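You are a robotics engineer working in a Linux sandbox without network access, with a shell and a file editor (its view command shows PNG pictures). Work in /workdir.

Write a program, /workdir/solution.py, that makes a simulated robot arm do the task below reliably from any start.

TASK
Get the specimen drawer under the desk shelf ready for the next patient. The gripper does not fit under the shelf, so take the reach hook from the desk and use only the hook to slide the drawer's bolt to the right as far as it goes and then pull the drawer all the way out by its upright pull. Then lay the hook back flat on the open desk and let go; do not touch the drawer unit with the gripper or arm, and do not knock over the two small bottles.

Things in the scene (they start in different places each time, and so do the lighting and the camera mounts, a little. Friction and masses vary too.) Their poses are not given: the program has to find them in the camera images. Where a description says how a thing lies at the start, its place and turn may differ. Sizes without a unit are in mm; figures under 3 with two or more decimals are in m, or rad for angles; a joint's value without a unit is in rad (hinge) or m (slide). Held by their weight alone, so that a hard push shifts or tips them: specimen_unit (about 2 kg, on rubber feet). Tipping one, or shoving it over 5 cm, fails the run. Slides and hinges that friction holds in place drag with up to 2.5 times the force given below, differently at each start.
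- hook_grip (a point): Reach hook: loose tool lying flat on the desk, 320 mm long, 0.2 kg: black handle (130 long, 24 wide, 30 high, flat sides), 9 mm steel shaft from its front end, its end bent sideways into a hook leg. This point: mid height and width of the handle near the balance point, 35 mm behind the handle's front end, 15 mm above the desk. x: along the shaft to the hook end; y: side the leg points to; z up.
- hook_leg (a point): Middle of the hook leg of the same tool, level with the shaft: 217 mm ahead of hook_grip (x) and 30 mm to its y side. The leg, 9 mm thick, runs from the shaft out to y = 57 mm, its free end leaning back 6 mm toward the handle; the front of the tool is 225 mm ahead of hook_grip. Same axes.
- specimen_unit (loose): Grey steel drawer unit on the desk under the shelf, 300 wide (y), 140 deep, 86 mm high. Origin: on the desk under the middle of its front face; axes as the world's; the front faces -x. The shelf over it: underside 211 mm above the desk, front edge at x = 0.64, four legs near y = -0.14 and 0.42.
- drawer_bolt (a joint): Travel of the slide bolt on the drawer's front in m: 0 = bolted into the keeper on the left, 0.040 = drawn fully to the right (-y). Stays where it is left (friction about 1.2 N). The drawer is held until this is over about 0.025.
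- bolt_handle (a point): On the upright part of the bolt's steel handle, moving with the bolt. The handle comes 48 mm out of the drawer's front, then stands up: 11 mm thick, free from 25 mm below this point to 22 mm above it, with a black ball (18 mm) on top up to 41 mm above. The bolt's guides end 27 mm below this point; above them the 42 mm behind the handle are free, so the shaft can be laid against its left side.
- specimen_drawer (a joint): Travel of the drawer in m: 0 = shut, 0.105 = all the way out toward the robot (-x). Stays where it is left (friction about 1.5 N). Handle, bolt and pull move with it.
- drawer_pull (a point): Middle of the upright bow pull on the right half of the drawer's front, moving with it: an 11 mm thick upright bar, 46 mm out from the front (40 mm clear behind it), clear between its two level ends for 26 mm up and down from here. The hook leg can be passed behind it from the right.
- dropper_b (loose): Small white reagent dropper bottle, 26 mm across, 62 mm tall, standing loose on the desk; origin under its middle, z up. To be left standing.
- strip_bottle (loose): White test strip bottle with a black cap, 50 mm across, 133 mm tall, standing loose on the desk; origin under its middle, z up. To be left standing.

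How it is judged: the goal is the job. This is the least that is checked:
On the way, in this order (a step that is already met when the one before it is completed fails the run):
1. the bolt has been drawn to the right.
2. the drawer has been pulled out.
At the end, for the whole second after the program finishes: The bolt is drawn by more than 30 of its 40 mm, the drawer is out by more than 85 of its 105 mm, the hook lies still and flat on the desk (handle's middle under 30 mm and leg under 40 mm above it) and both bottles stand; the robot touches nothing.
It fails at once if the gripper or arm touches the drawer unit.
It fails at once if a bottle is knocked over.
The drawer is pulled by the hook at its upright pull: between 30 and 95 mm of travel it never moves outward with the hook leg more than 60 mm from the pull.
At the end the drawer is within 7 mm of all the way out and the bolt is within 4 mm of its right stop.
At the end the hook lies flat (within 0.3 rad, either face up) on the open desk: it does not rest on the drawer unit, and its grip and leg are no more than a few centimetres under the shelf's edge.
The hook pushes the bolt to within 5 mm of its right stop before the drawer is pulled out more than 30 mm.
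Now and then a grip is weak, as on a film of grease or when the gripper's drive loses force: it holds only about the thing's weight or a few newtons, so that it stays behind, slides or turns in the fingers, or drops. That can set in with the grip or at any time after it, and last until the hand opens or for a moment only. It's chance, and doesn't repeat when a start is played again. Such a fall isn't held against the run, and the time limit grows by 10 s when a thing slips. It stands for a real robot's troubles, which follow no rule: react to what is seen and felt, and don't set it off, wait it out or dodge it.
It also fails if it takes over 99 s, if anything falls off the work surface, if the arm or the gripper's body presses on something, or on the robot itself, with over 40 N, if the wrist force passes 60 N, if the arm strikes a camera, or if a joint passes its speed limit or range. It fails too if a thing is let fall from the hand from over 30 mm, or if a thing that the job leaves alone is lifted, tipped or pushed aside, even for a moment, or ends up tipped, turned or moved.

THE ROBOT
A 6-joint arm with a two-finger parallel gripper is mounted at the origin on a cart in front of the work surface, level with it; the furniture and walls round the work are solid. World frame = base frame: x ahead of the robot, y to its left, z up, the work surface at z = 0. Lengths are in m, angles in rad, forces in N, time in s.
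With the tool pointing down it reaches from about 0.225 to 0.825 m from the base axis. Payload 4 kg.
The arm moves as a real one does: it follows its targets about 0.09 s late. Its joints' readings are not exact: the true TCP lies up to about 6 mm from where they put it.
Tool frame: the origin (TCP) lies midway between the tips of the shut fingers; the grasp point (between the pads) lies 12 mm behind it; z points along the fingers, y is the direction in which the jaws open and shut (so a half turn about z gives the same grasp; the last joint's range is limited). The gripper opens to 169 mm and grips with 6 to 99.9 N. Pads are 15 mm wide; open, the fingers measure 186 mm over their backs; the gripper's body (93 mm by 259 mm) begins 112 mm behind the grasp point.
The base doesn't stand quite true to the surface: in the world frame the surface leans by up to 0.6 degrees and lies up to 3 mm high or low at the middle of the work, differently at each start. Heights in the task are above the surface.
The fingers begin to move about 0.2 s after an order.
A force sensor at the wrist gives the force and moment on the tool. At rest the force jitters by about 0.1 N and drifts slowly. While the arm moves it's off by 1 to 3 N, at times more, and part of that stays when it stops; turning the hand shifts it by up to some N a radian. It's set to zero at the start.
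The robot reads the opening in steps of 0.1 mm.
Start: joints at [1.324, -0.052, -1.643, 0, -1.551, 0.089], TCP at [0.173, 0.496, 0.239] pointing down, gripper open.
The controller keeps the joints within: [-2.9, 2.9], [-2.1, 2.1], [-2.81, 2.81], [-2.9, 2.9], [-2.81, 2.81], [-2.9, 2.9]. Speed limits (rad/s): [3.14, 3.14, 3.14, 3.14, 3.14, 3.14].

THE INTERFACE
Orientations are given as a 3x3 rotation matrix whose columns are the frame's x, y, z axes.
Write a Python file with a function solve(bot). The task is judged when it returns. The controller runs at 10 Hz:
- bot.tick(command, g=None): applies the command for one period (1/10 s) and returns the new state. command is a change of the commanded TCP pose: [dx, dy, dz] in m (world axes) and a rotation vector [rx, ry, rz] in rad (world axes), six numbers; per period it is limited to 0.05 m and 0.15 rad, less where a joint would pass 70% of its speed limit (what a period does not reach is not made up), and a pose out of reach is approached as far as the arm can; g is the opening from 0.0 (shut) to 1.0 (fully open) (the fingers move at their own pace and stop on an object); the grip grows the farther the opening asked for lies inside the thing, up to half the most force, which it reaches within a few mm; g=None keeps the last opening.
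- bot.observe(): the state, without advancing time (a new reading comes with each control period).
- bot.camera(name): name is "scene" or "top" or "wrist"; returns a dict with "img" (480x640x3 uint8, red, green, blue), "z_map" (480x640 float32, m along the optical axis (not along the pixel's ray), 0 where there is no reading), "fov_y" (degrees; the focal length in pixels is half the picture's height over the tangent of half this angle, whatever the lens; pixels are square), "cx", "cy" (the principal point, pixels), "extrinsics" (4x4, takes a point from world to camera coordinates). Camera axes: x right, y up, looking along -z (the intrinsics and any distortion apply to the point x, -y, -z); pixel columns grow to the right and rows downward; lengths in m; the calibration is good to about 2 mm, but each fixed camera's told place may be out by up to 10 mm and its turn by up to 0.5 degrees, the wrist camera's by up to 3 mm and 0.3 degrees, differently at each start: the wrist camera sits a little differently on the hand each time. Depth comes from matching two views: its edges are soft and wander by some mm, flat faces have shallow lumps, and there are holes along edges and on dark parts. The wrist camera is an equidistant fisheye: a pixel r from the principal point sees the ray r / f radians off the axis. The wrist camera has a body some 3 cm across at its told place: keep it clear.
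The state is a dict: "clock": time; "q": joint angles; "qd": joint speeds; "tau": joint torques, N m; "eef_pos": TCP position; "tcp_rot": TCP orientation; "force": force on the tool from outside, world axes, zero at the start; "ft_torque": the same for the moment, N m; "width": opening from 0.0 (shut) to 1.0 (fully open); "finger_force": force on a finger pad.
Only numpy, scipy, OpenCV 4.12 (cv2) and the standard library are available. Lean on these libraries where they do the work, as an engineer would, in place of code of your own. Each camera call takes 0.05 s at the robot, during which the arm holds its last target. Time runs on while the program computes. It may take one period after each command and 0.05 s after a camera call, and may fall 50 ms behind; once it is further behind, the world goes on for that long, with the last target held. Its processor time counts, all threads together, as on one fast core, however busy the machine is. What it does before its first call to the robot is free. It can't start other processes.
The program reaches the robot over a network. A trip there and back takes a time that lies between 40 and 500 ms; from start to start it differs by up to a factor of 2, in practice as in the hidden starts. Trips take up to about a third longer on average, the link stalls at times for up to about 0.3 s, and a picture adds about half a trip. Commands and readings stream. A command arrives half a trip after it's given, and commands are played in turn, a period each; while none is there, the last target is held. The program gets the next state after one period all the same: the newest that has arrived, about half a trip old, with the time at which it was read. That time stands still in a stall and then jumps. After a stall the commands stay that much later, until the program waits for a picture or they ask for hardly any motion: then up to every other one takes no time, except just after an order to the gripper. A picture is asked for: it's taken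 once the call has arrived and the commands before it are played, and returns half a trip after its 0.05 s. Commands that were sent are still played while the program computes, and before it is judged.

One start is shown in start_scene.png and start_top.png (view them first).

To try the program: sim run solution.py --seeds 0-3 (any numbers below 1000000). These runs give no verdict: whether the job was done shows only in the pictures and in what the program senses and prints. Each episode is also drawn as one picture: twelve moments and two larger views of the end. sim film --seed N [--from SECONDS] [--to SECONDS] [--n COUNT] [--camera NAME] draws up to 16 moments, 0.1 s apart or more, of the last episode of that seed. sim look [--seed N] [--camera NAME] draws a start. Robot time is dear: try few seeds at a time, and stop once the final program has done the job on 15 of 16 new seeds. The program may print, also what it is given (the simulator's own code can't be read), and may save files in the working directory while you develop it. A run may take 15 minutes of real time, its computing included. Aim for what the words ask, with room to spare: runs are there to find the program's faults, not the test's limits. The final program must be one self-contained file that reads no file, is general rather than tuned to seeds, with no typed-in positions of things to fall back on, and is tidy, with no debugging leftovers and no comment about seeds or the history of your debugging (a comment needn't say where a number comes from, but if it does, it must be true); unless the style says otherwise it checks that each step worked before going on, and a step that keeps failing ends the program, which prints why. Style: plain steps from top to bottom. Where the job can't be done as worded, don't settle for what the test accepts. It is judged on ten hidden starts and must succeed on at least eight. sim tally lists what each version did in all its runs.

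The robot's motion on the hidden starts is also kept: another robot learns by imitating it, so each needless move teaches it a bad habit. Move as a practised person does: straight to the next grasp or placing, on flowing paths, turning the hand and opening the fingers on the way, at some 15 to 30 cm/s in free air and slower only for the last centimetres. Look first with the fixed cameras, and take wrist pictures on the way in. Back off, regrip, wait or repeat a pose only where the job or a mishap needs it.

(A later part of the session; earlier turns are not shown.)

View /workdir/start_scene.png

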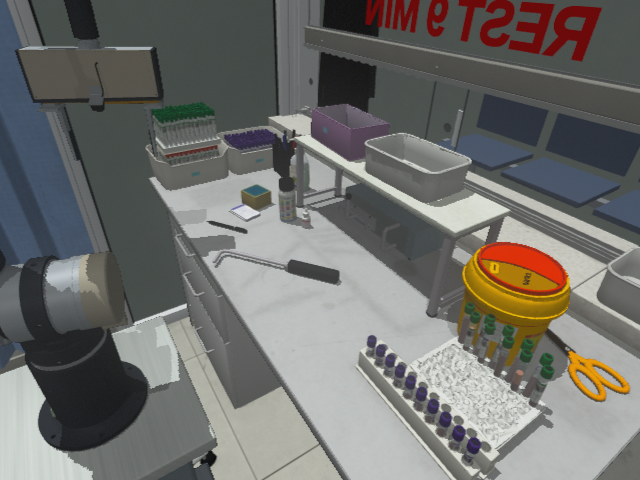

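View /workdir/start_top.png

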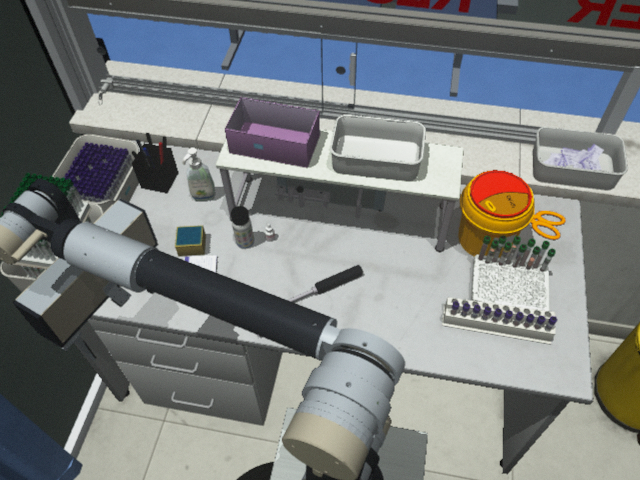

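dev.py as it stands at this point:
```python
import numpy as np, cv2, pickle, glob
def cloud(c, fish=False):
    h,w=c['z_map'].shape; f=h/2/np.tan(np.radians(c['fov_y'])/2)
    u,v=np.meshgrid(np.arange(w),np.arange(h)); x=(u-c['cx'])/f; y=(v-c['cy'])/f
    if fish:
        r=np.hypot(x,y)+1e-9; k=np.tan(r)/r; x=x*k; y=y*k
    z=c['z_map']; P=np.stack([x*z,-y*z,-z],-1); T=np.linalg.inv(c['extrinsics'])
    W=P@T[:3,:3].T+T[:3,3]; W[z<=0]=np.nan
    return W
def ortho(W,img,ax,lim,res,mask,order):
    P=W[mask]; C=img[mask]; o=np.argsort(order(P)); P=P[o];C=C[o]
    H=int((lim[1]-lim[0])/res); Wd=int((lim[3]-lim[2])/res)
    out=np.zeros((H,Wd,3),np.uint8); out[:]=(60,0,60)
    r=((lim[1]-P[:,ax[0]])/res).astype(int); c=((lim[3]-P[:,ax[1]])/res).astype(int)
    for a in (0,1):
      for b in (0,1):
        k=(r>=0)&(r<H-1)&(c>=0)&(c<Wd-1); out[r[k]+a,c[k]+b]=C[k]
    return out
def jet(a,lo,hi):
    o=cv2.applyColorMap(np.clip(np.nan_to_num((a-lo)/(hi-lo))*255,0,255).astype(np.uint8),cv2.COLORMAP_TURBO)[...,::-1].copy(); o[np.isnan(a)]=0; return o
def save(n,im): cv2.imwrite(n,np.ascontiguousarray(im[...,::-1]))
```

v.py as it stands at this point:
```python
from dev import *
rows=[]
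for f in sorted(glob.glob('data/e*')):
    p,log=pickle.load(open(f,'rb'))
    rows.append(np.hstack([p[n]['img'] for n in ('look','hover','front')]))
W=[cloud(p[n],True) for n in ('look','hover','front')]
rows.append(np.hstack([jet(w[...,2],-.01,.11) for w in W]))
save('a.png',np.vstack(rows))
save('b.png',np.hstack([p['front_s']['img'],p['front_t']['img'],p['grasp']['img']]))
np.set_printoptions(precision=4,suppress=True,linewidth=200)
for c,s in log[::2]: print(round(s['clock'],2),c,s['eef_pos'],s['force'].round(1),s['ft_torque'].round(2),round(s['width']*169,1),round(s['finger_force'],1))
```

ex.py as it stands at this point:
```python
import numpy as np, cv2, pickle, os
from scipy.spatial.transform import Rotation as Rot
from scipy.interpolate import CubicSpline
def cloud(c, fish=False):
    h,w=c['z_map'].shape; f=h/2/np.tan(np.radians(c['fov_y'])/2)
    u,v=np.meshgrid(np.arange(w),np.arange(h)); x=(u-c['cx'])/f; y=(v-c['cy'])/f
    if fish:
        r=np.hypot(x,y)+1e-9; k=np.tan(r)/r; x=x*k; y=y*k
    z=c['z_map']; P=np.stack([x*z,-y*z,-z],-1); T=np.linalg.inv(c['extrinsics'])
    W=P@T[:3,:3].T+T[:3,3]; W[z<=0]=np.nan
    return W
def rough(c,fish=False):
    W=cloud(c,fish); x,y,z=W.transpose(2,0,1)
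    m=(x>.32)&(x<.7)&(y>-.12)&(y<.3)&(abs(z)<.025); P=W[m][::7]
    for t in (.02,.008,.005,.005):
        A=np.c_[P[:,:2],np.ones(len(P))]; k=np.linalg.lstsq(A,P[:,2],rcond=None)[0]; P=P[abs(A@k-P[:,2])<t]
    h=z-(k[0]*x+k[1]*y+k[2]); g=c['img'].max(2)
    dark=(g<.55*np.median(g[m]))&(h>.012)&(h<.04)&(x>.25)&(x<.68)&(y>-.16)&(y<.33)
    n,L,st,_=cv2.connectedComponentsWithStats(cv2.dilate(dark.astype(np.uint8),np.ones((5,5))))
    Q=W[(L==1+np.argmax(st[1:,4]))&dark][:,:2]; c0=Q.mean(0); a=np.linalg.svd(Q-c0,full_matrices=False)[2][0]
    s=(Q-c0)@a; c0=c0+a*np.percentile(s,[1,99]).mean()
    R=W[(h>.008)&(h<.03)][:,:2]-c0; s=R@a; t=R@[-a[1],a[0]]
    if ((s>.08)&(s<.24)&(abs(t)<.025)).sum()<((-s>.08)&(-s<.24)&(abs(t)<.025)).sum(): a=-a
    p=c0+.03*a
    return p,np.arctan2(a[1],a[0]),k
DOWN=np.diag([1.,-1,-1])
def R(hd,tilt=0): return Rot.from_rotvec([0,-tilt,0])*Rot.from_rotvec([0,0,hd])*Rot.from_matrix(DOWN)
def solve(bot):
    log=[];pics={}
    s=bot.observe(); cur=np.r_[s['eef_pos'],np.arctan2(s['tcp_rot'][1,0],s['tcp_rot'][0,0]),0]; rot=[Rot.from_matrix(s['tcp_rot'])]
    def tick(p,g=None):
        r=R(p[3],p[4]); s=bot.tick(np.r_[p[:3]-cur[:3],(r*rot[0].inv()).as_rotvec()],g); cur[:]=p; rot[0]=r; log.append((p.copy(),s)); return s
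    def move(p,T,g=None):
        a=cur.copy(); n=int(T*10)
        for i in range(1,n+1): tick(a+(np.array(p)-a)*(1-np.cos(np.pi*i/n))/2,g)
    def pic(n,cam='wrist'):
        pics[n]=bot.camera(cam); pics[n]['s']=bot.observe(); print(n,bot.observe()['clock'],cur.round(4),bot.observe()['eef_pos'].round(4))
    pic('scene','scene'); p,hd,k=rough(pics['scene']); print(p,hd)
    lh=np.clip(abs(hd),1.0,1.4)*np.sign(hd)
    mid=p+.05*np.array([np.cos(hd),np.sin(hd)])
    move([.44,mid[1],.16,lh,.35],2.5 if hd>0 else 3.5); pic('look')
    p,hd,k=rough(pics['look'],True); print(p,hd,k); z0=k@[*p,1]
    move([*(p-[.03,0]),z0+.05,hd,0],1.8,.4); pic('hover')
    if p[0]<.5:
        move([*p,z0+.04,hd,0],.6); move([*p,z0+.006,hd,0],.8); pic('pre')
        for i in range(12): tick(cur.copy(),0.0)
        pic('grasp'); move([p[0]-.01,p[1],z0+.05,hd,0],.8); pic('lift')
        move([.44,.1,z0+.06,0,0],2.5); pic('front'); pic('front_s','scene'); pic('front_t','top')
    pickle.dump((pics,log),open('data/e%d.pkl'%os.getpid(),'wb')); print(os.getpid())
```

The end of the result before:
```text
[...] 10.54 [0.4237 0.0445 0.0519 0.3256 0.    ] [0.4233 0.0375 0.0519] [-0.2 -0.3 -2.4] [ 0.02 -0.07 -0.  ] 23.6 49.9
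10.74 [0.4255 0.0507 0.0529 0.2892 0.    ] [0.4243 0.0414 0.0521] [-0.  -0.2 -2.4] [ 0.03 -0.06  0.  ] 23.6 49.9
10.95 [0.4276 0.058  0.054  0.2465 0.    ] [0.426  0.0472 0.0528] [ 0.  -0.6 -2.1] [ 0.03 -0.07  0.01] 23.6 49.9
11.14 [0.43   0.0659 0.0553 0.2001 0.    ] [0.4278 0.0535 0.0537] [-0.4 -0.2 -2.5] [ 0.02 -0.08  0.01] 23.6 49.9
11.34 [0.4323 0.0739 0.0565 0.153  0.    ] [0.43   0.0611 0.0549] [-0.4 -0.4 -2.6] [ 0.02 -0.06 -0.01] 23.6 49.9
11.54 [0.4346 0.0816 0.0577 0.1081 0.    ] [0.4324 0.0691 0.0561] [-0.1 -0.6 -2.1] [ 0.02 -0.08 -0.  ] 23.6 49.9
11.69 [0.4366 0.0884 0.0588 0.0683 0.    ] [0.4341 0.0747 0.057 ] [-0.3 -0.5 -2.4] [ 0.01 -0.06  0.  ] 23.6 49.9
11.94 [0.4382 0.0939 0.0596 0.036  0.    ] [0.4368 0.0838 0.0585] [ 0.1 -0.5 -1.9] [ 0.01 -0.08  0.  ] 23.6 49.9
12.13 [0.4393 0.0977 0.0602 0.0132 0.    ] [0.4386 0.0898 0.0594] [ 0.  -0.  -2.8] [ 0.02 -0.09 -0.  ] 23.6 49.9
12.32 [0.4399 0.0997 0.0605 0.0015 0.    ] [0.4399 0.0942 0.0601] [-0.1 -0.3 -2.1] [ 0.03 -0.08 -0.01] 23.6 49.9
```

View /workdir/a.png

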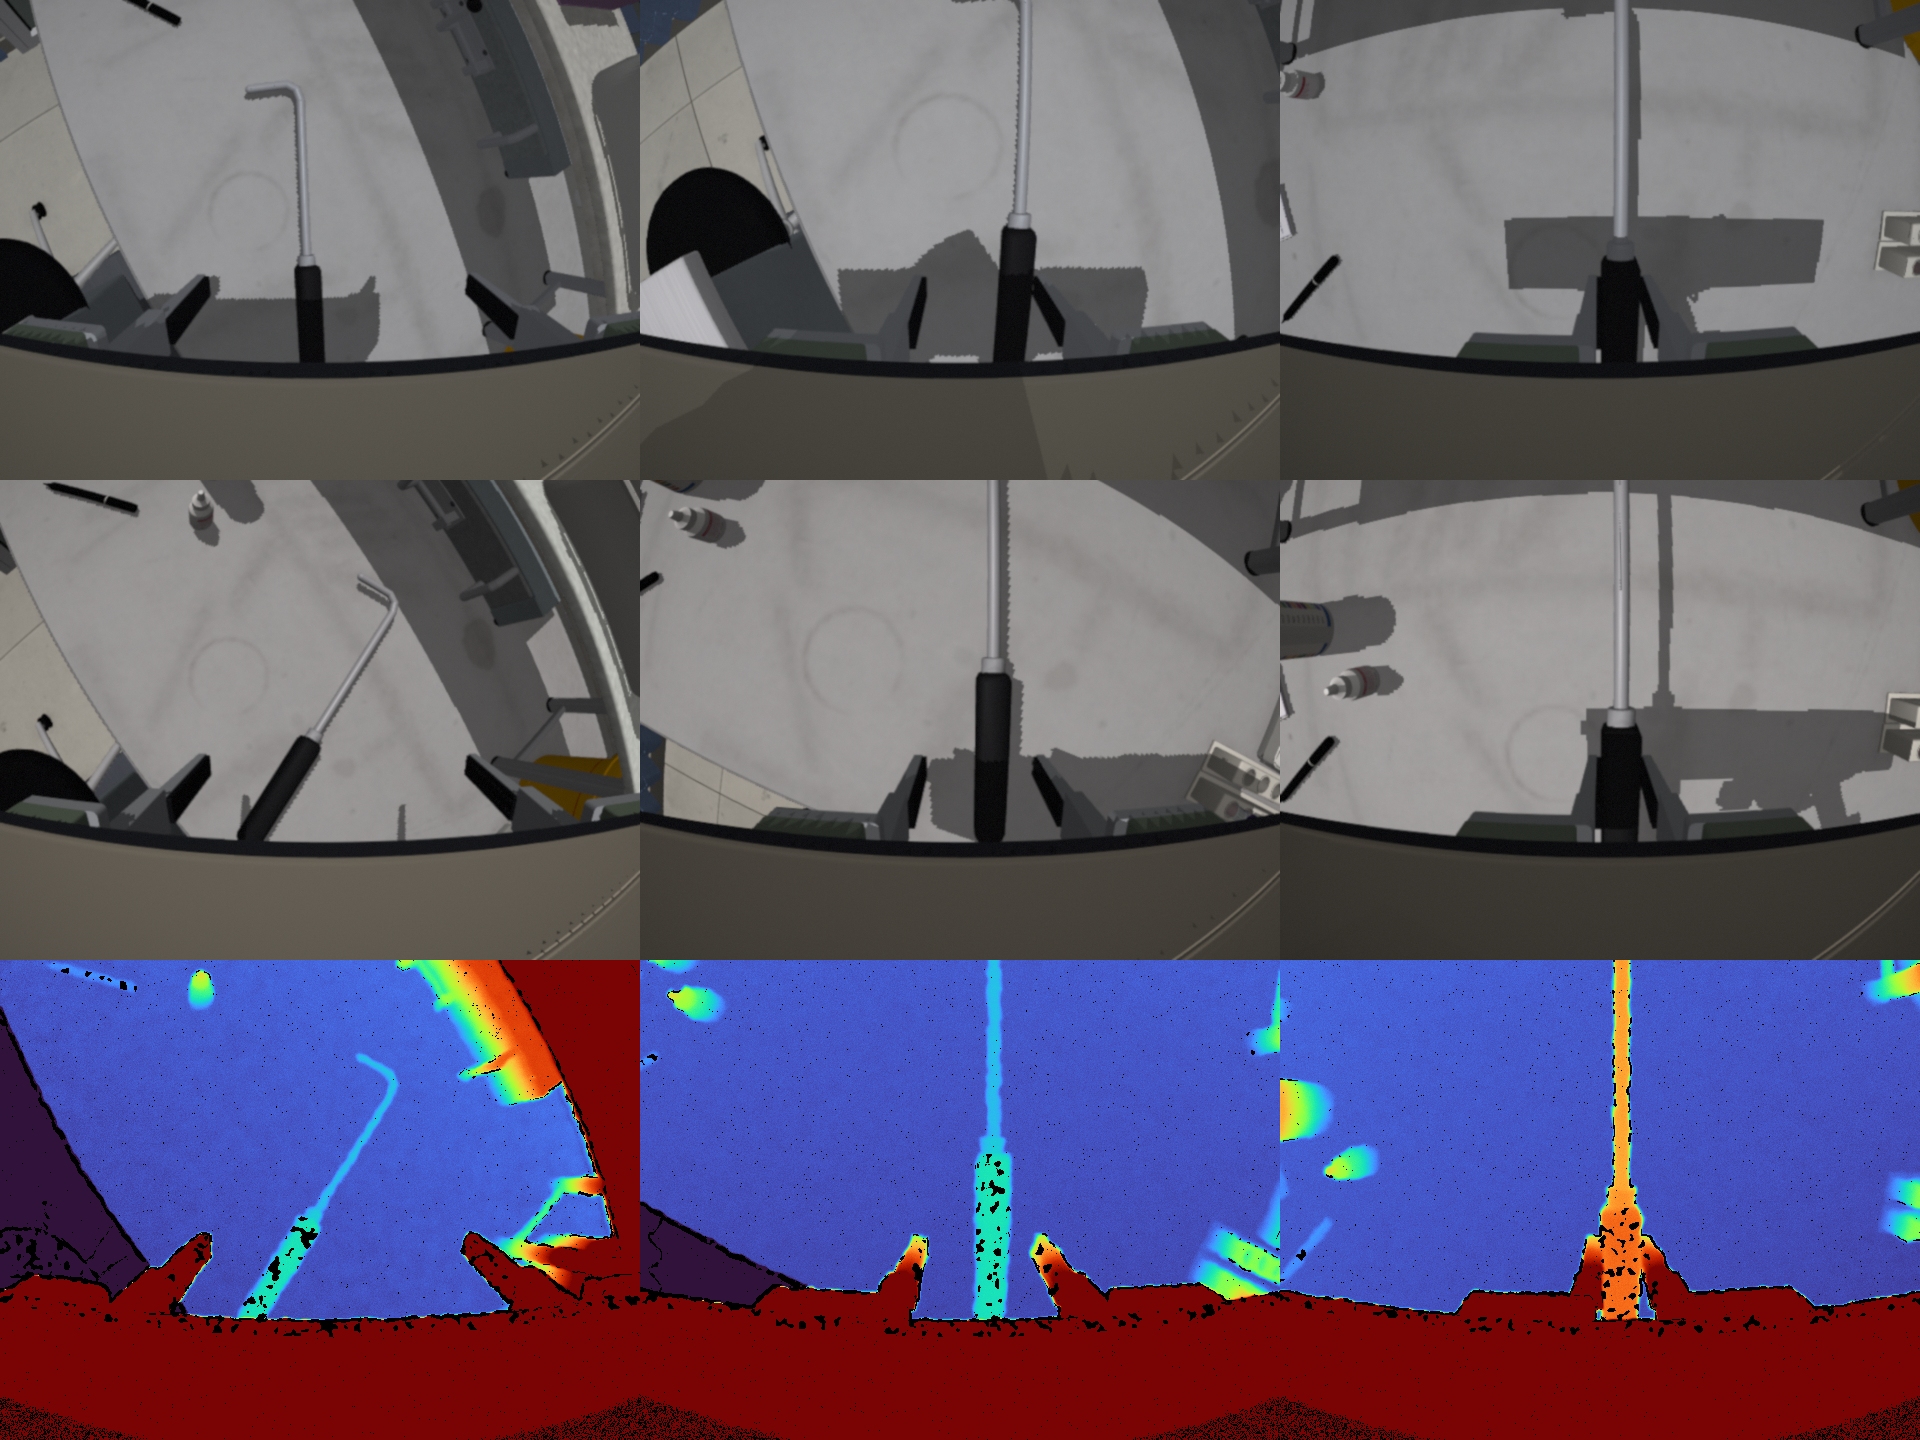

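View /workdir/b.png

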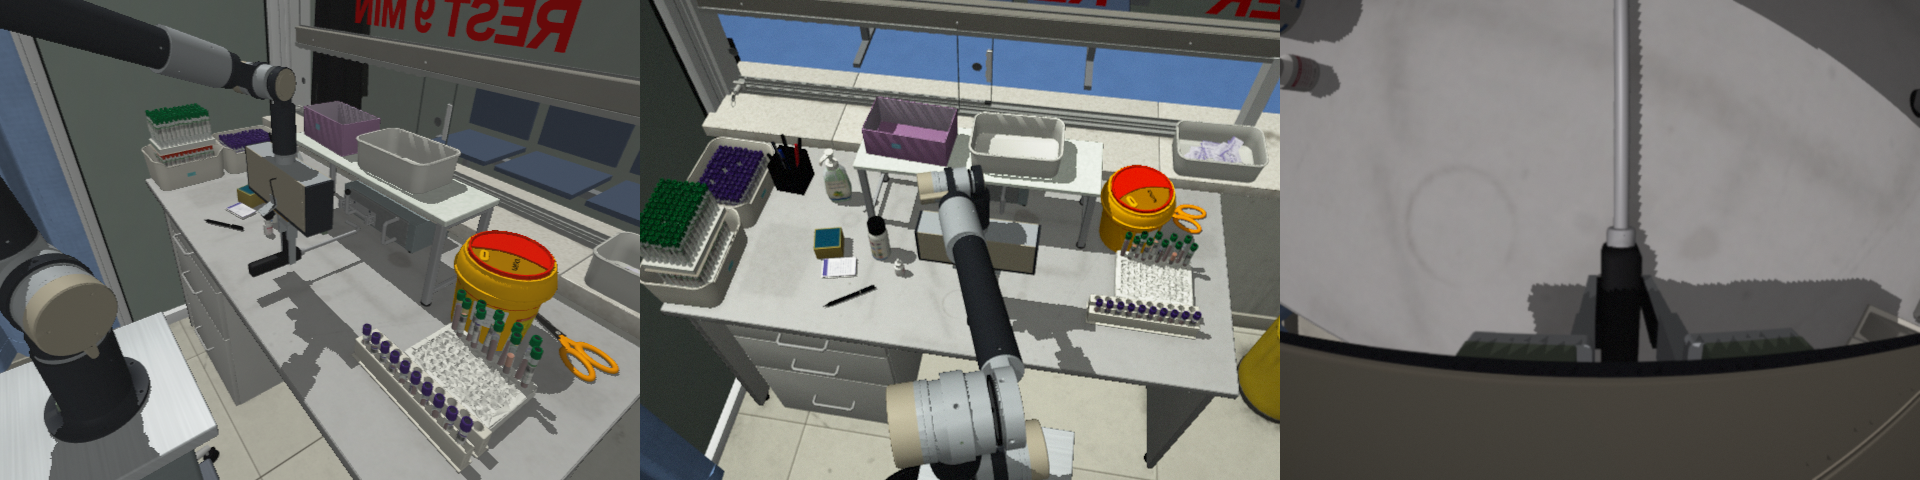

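```bash
cd /workdir; cat > v.py <<'E'
from dev import *
rows=[];r2=[]
for f in sorted(glob.glob('data/e*')):
    p,log=pickle.load(open(f,'rb'))
    for n,fi in (('look',True),('scene',False)):
        W=cloud(p[n],fi); m=(W[...,1]>-.1)&(W[...,1]<.35)
        rows.append(ortho(W*[-1,1,1],p[n]['img'],(2,0),(-.02,.36,-.85,-.5),.00075,m,lambda P:-P[:,1]))
    c=p['front_s']; W=cloud(c); s=c['s']; T=(W-s['eef_pos']); m=(abs(T[...,0])<.12)&(abs(T[...,1])<.16)&(T[...,2]>-.02)
    r2.append(ortho(T,c['img'],(2,1),(-.02,.36,-.175,.175),.00075,m,lambda P:-P[:,0]))
    r2.append(ortho(T,c['img'],(2,0),(-.02,.36,-.175,.175),.00075,m,lambda P:-P[:,1]))
im=np.vstack([np.hstack(rows),np.hstack(r2)])
H=rows[0].shape[0];Wd=rows[0].shape[1]
for z in (0,.1,.2,.3):
    for k in (0,1): im[k*H+int((.36-z)/.00075)]=(0,160,0)
for k in range(4): im[:H,k*Wd+int(.14/.00075)]=(0,160,0)
save('a.png',im)
W=cloud(p['scene']); m=(W[...,2]>.04)&(W[...,2]<.34)
save('b.png',ortho(W,jet(W[...,2],0,.3),(0,1),(.2,.95,-.45,.6),.001,m,lambda P:P[:,2]))
E
python3 v.py
cat > ex2.py <<'E'
import re
E
python3 - <<'E'
s=open('/workdir/ex.py').read()
s=s[:s.index("    move([*(p-[.03,0])")]
s=s.replace("def R(hd,tilt=0): return Rot.from_rotvec([0,-tilt,0])*Rot.from_rotvec([0,0,hd])*","def R(hd,tilt=0,roll=0): return Rot.from_rotvec([0,-tilt,0])*Rot.from_rotvec([0,0,hd])*Rot.from_rotvec([roll,0,0])*")
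s=s.replace("s['tcp_rot'][0,0]),0]","s['tcp_rot'][0,0]),0,0]").replace("r=R(p[3],p[4])","r=R(*p[3:])").replace("lh,.35]","lh,.35,0]")
s+='''    move([*p,z0+.05,hd,0,0],1.5,.3)
    for i,(ro,dy) in enumerate([(0,.15),(.25,0),(-.25,0),(.45,0),(-.45,0),(.58,0)]):
        z=z0+.004+.033*abs(np.sin(ro))
        move([*p,z,hd+dy,0,ro],1.0,.3)
        w=[tick(cur.copy(),0.0) for _ in range(10)]
        print(ro,dy,[round(s['width']*169,1) for s in w],w[-1]['force'].round(1))
        move([*p,z0+.035,hd,0,0],.8); pic('l%d'%i); print(bot.observe()['width']*169)
        move([*p,z0+.008,hd,0,0],.5); move(cur.copy(),.5,.3); move([*p,z0+.025,hd,0,0],.3)
    pickle.dump((pics,log),open('data/roll.pkl','wb'))
'''
open('/workdir/ex2.py','w').write(s)
E
sim run ex2.py --seeds 2
```

View /workdir/a.png

View /workdir/b.png

```text
seed 2: stopped at 26.44 s: the force at the wrist passed 60 N (26.44 s)
  peaks (forces smoothed over 0.04 s; joint_speed as a share of its limit): {'wrist_N': 60.07, 'joint_speed': 0.48}
  printed:
    scene 0.275 [0.1718 0.4966 0.2383 1.2349 0.     0.    ] [0.1718 0.4966 0.2383]
    [0.42251714 0.03717905] 0.37262640925717894
    look 3.1333 [0.44   0.0554 0.16   1.     0.35   0.    ] [0.4409 0.0538 0.1607]
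    [0.43130507 0.0362492 ] 0.3644059997759642 [ 0.01180534  0.00412038 -0.004636  ]
    0 0.15 [50.7, 50.7, 50.7, 50.7, 47.9, 27.3, 24.6, 24.6, 24.6, 24.6] [ 0.  -0.3 -0. ]
    l0 7.8167 [0.4313 0.0362 0.0356 0.3644 0.     0.    ] [0.4325 0.0352 0.0358]
    24.628341613437424
    0.25 0 [50.7, 50.7, 50.7, 50.7, 38.8, 26.9, 26.9, 23.8, 23.8, 23.8] [-0.2 -0.7 -1.5]
    l1 12.2833 [0.4313 0.0362 0.0356 0.3644 0.     0.    ] [0.4326 0.0362 0.0358]
    23.788739058433876
    -0.25 0 [50.7, 50.7, 50.7, 50.7, 42.1, 26.3, 26.3, 26.3, 26.3, 26.3] [-0.6  0.6  4.9]
    l2 16.7083 [0.4313 0.0362 0.0356 0.3644 0.     0.    ] [0.4309 0.0336 0.0334]
    26.30754672344452
    0.45 0 [50.7, 50.7, 50.7, 50.7, 50.7, 38.8, 26.3, 26.3, 24.8, 24.8] [ 0.2 -0.3  6.2]
    l3 21.1917 [0.4313 0.0362 0.0356 0.3644 0.     0.    ] [0.4321 0.0383 0.0357]
    24.76827537260468
    -0.45 0 [50.7, 50.7, 50.7, 50.7, 42.1, 26.6, 26.6, 26.6, 26.6, 26.6] [ 0.1 -0.2  5.6]
    l4 25.725 [0.4313 0.0362 0.0356 0.3644 0.     0.    ] [0.43   0.0334 0.0333]
    26.587414241779037
seed 2 drawn, picture: /workdir/pics/film_11_2.png
1 run
```

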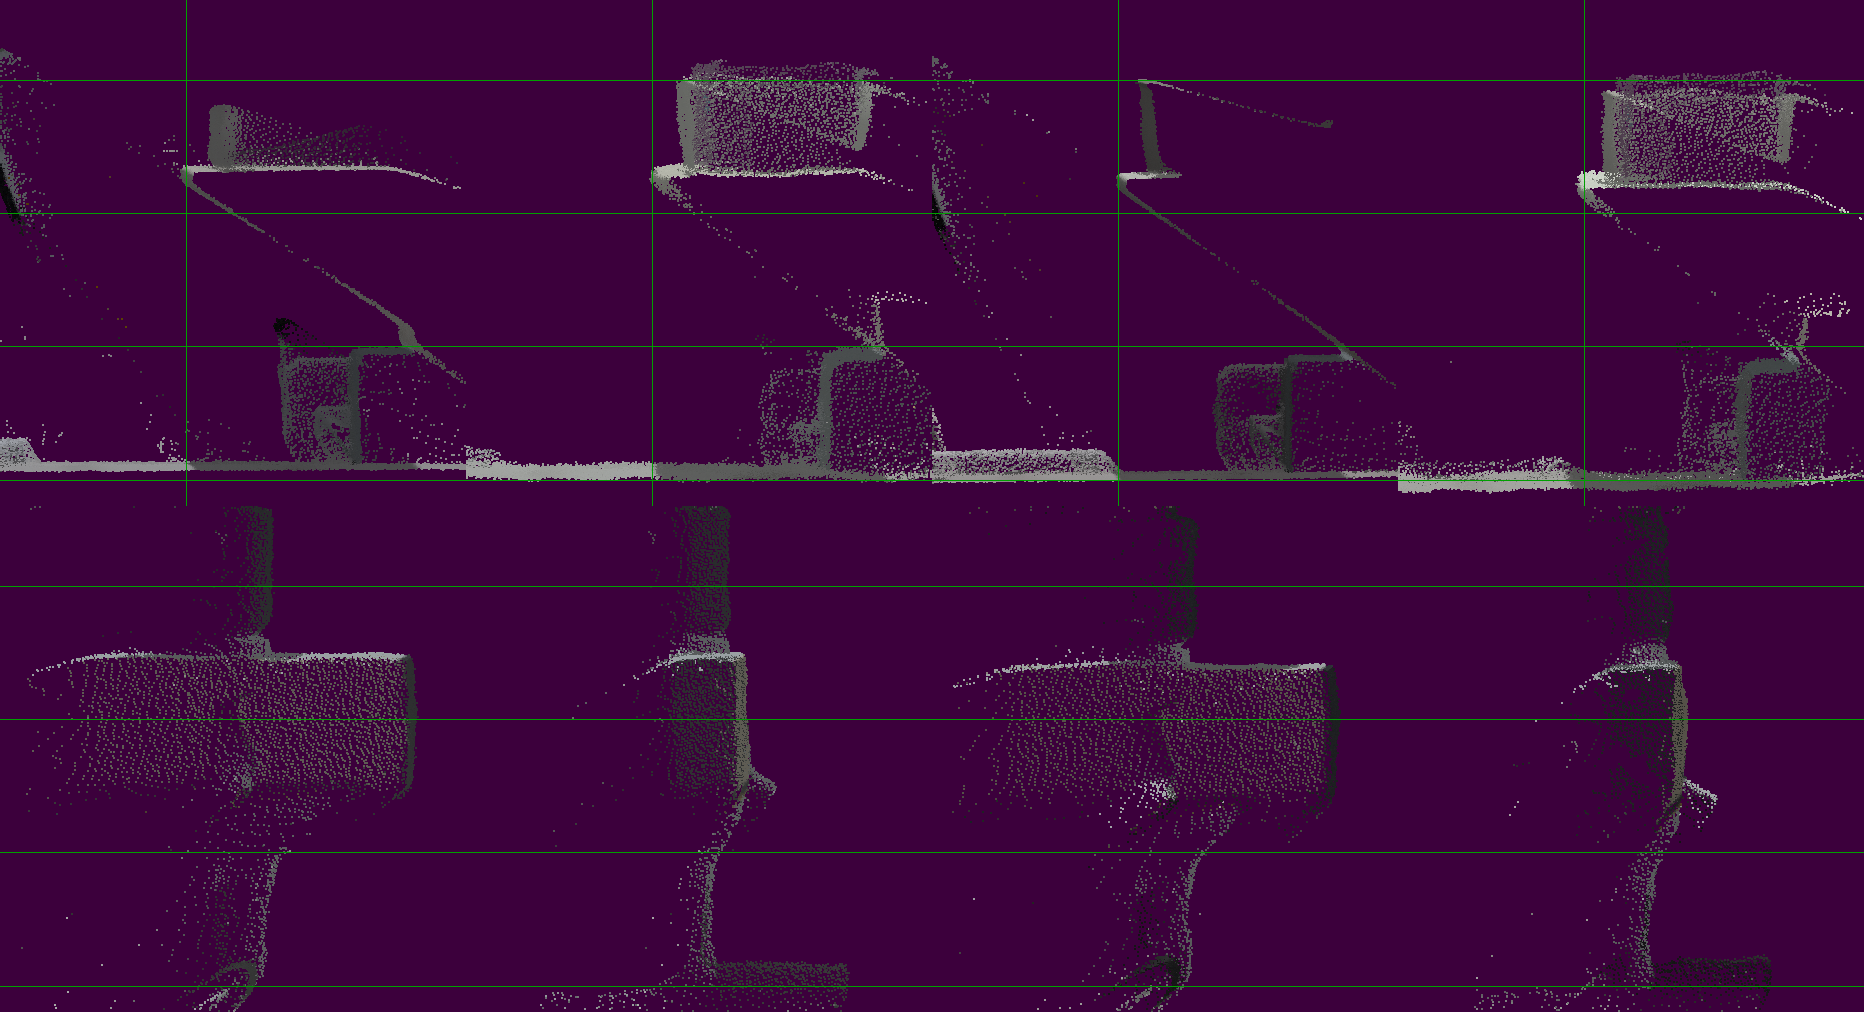

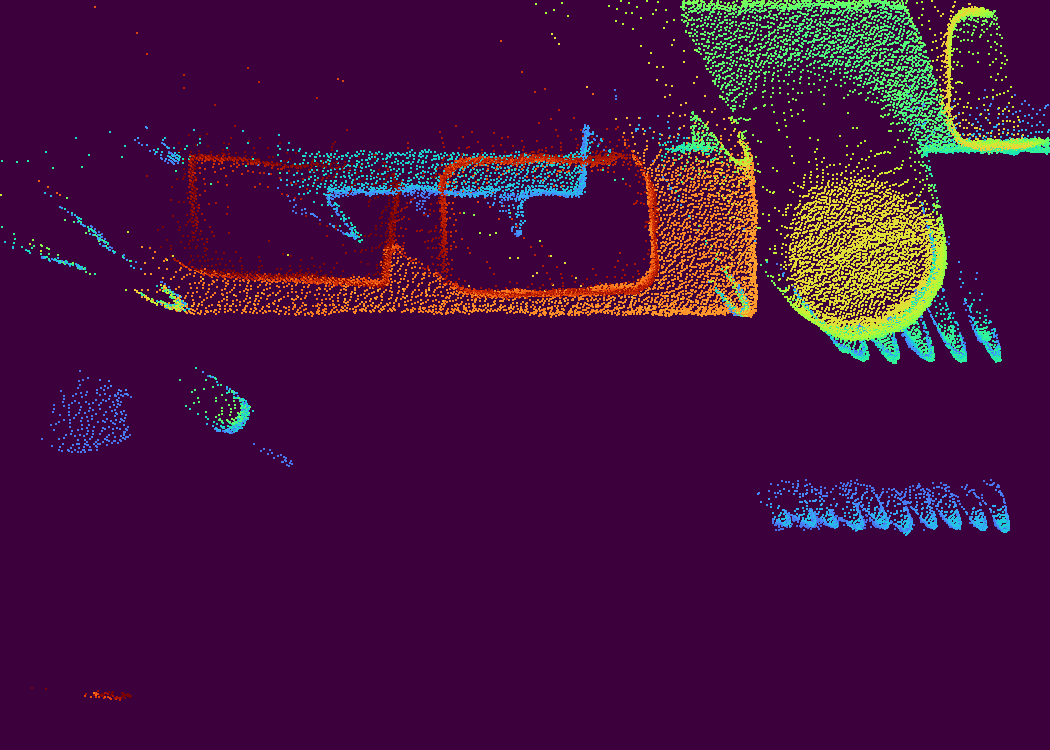

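```bash
cd /workdir; sim film --seed 2 --from 10 --to 26.4 --n 16 --camera wrist;
```

View /workdir/pics/film_11_2.png

```text
picture: /workdir/pics/part_0_2.png
```

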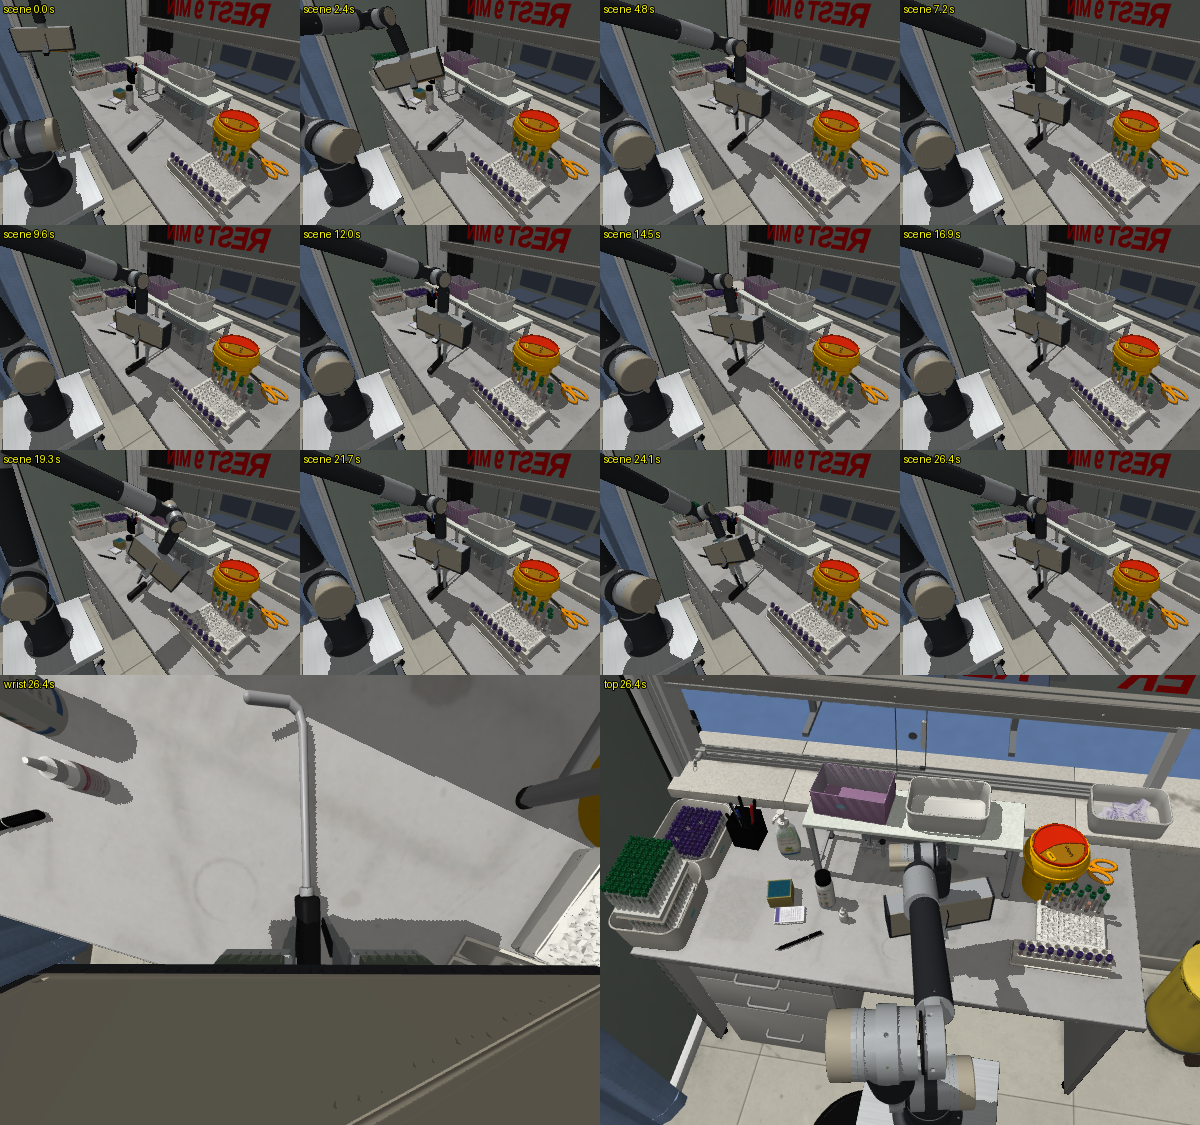

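```bash
cd /workdir; cat > v.py <<'E'
from dev import *
from ex import rough
rows=[]
def grid(im,lim,res,st=.01):
    im=im.copy()
    for v in np.arange(np.ceil(lim[0]/st)*st,lim[1],st):
        r=int((lim[1]-v)/res)
        if 0<=r<im.shape[0]: im[r,::3]=(255,255,255) if abs(v/.05-round(v/.05))<.01 else (90,90,90)
    for v in np.arange(np.ceil(lim[2]/st)*st,lim[3],st):
        c=int((lim[3]-v)/res)
        if 0<=c<im.shape[1]: im[::3,c]=(255,255,255) if abs(v/.05-round(v/.05))<.01 else (90,90,90)
    return im
F=sorted(glob.glob('data/e*'))
p,log=pickle.load(open(F[0],'rb')); c=p['look']; W=cloud(c,True); g,hd,k=rough(c,True)
W[...,2]-=W[...,0]*k[0]+W[...,1]*k[1]+k[2]
lim=(-.01,.13,0,.35); m=(W[...,0]>.69)&(W[...,0]<.80)&(W[...,2]<.13)
a=grid(ortho(W,jet(W[...,0],.70,.79),(2,1),lim,.0004,m,lambda P:-P[:,0]),lim,.0004)
lim=(.68,.82,0,.35); m=(W[...,2]>.05)&(W[...,2]<.072)
b=grid(ortho(W,jet(W[...,2],.04,.08),(0,1),lim,.0004,m,lambda P:P[:,2]),lim,.0004)
ca,sa=np.cos(hd),np.sin(hd); Q=(W-[*g,0])@np.array([[ca,-sa,0],[sa,ca,0],[0,0,1]])
lim=(-.06,.08,-.1,.25); m=(Q[...,2]>.008)&(Q[...,2]<.05)
cc=grid(ortho(Q,c['img'],(1,0),lim,.0004,m,lambda P:P[:,2]),lim,.0004)
lim=(-.06,.08,-.1,.25); m=(abs(Q[...,1])<.012)&(Q[...,2]<.05)
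d=grid(ortho(Q,c['img']//2+100,(2,0),lim,.0004,m,lambda P:P[:,2]),lim,.0004)
p,log=pickle.load(open(F[1],'rb')); c=p['front']; W=cloud(c,True); Q=(W-c['s']['eef_pos'])@c['s']['tcp_rot']*[1,-1,-1]
m=(Q[...,2]>-.02)&(Q[...,2]<.15)
e=grid(ortho(Q,c['img']//2+100,(1,0),lim,.0004,m,lambda P:P[:,2]),lim,.0004)
lim=(-.01,.13,-.175,.175); m=(Q[...,0]<.03)&(Q[...,2]>-.02)
f=grid(ortho(Q,c['img']//2+100,(2,1),lim,.0004,m,lambda P:P[:,0]),lim,.0004)
h=min(x.shape[0] for x in (a,b,cc,d,e,f));w=min(x.shape[1] for x in (a,b,cc,d,e,f))
save('a.png',np.vstack([np.hstack([x[:h,:w],y[:h,:w]]) for x,y in ((a,b),(cc,d),(e,f))]))
E
python3 v.py
```

View /workdir/a.png

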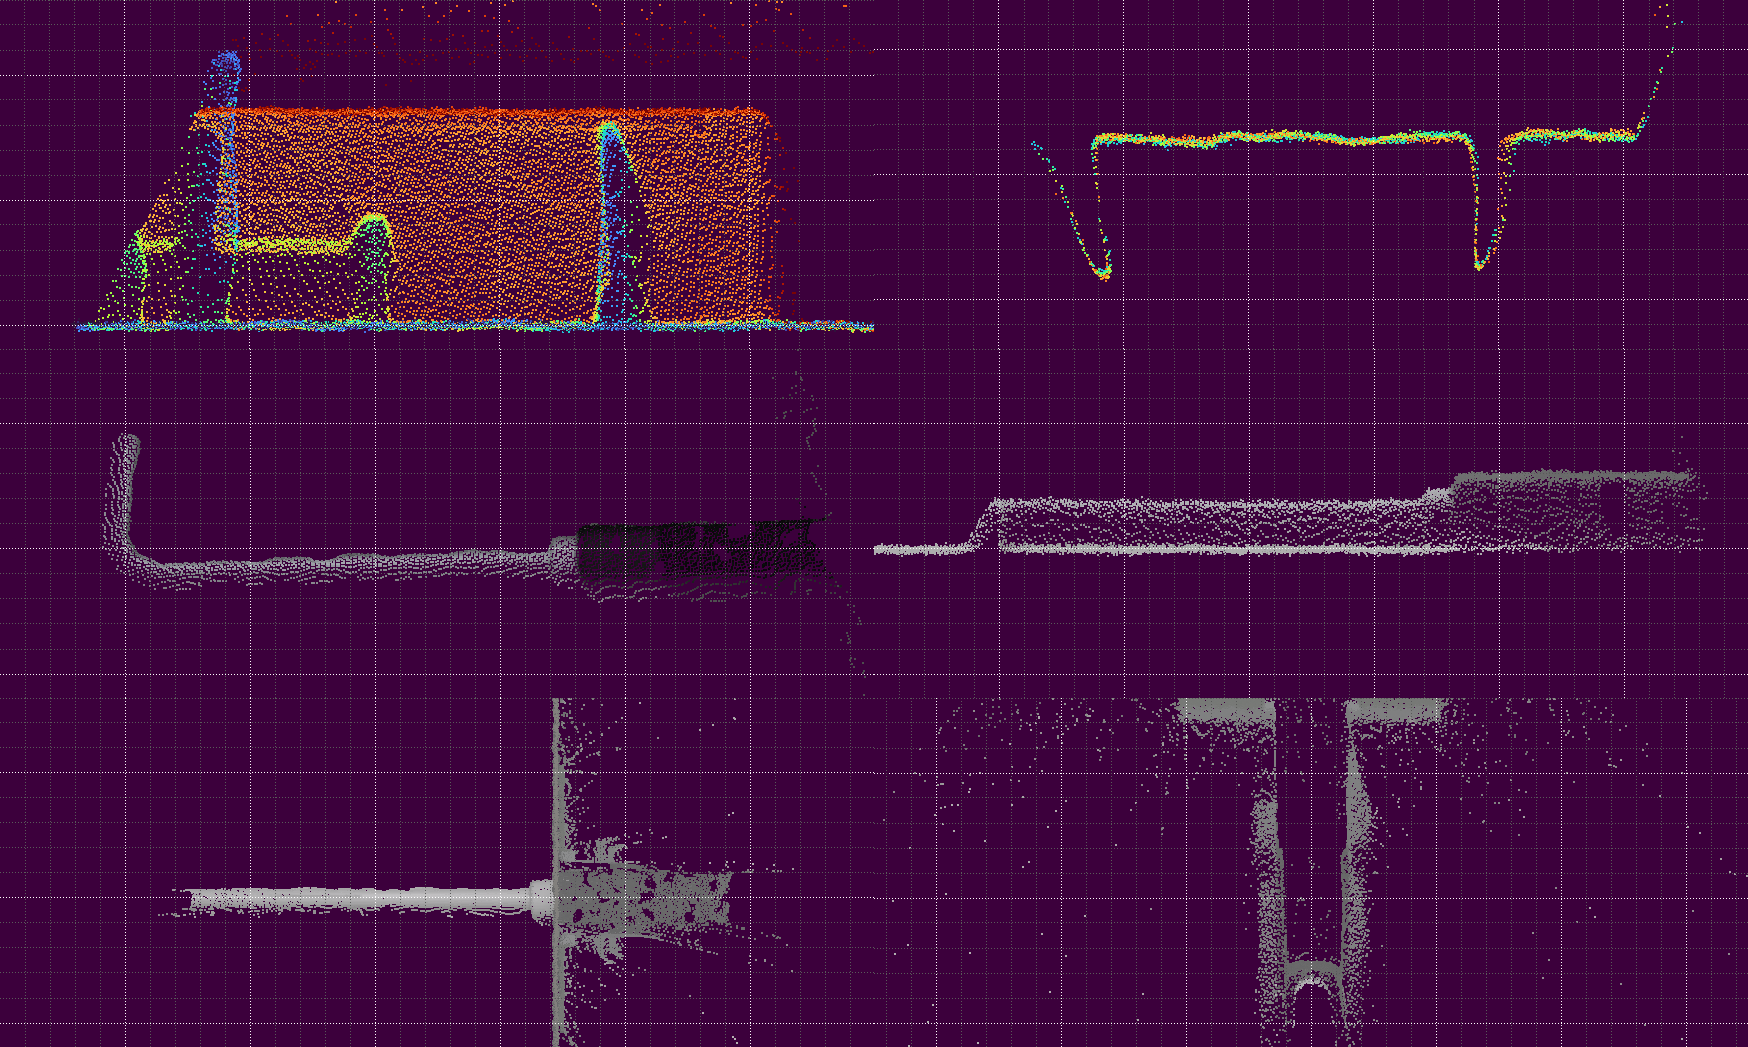

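```bash
cd /workdir; rm -f pics/*; time (for s in $(seq 30 109); do f=$(sim look --seed $s --camera scene | sed 's/picture: //'); mv $f data/look$s.png; done); python3 -c "
import cv2,numpy as np
I=[cv2.imread('data/look%d.png'%i)[160:360,170:450] for i in range(30,110)]
I=[cv2.putText(cv2.resize(i,(238,170),interpolation=cv2.INTER_AREA),str(k+30),(2,160),0,.6,(0,0,255),2) for k,i in enumerate(I)]
cv2.imwrite('a.png',np.vstack([np.hstack(I[k:k+8]) for k in range(0,80,8)]))"
```

View /workdir/a.png

```text

real	6m52.501s
user	0m4.094s
sys	0m1.131s
```

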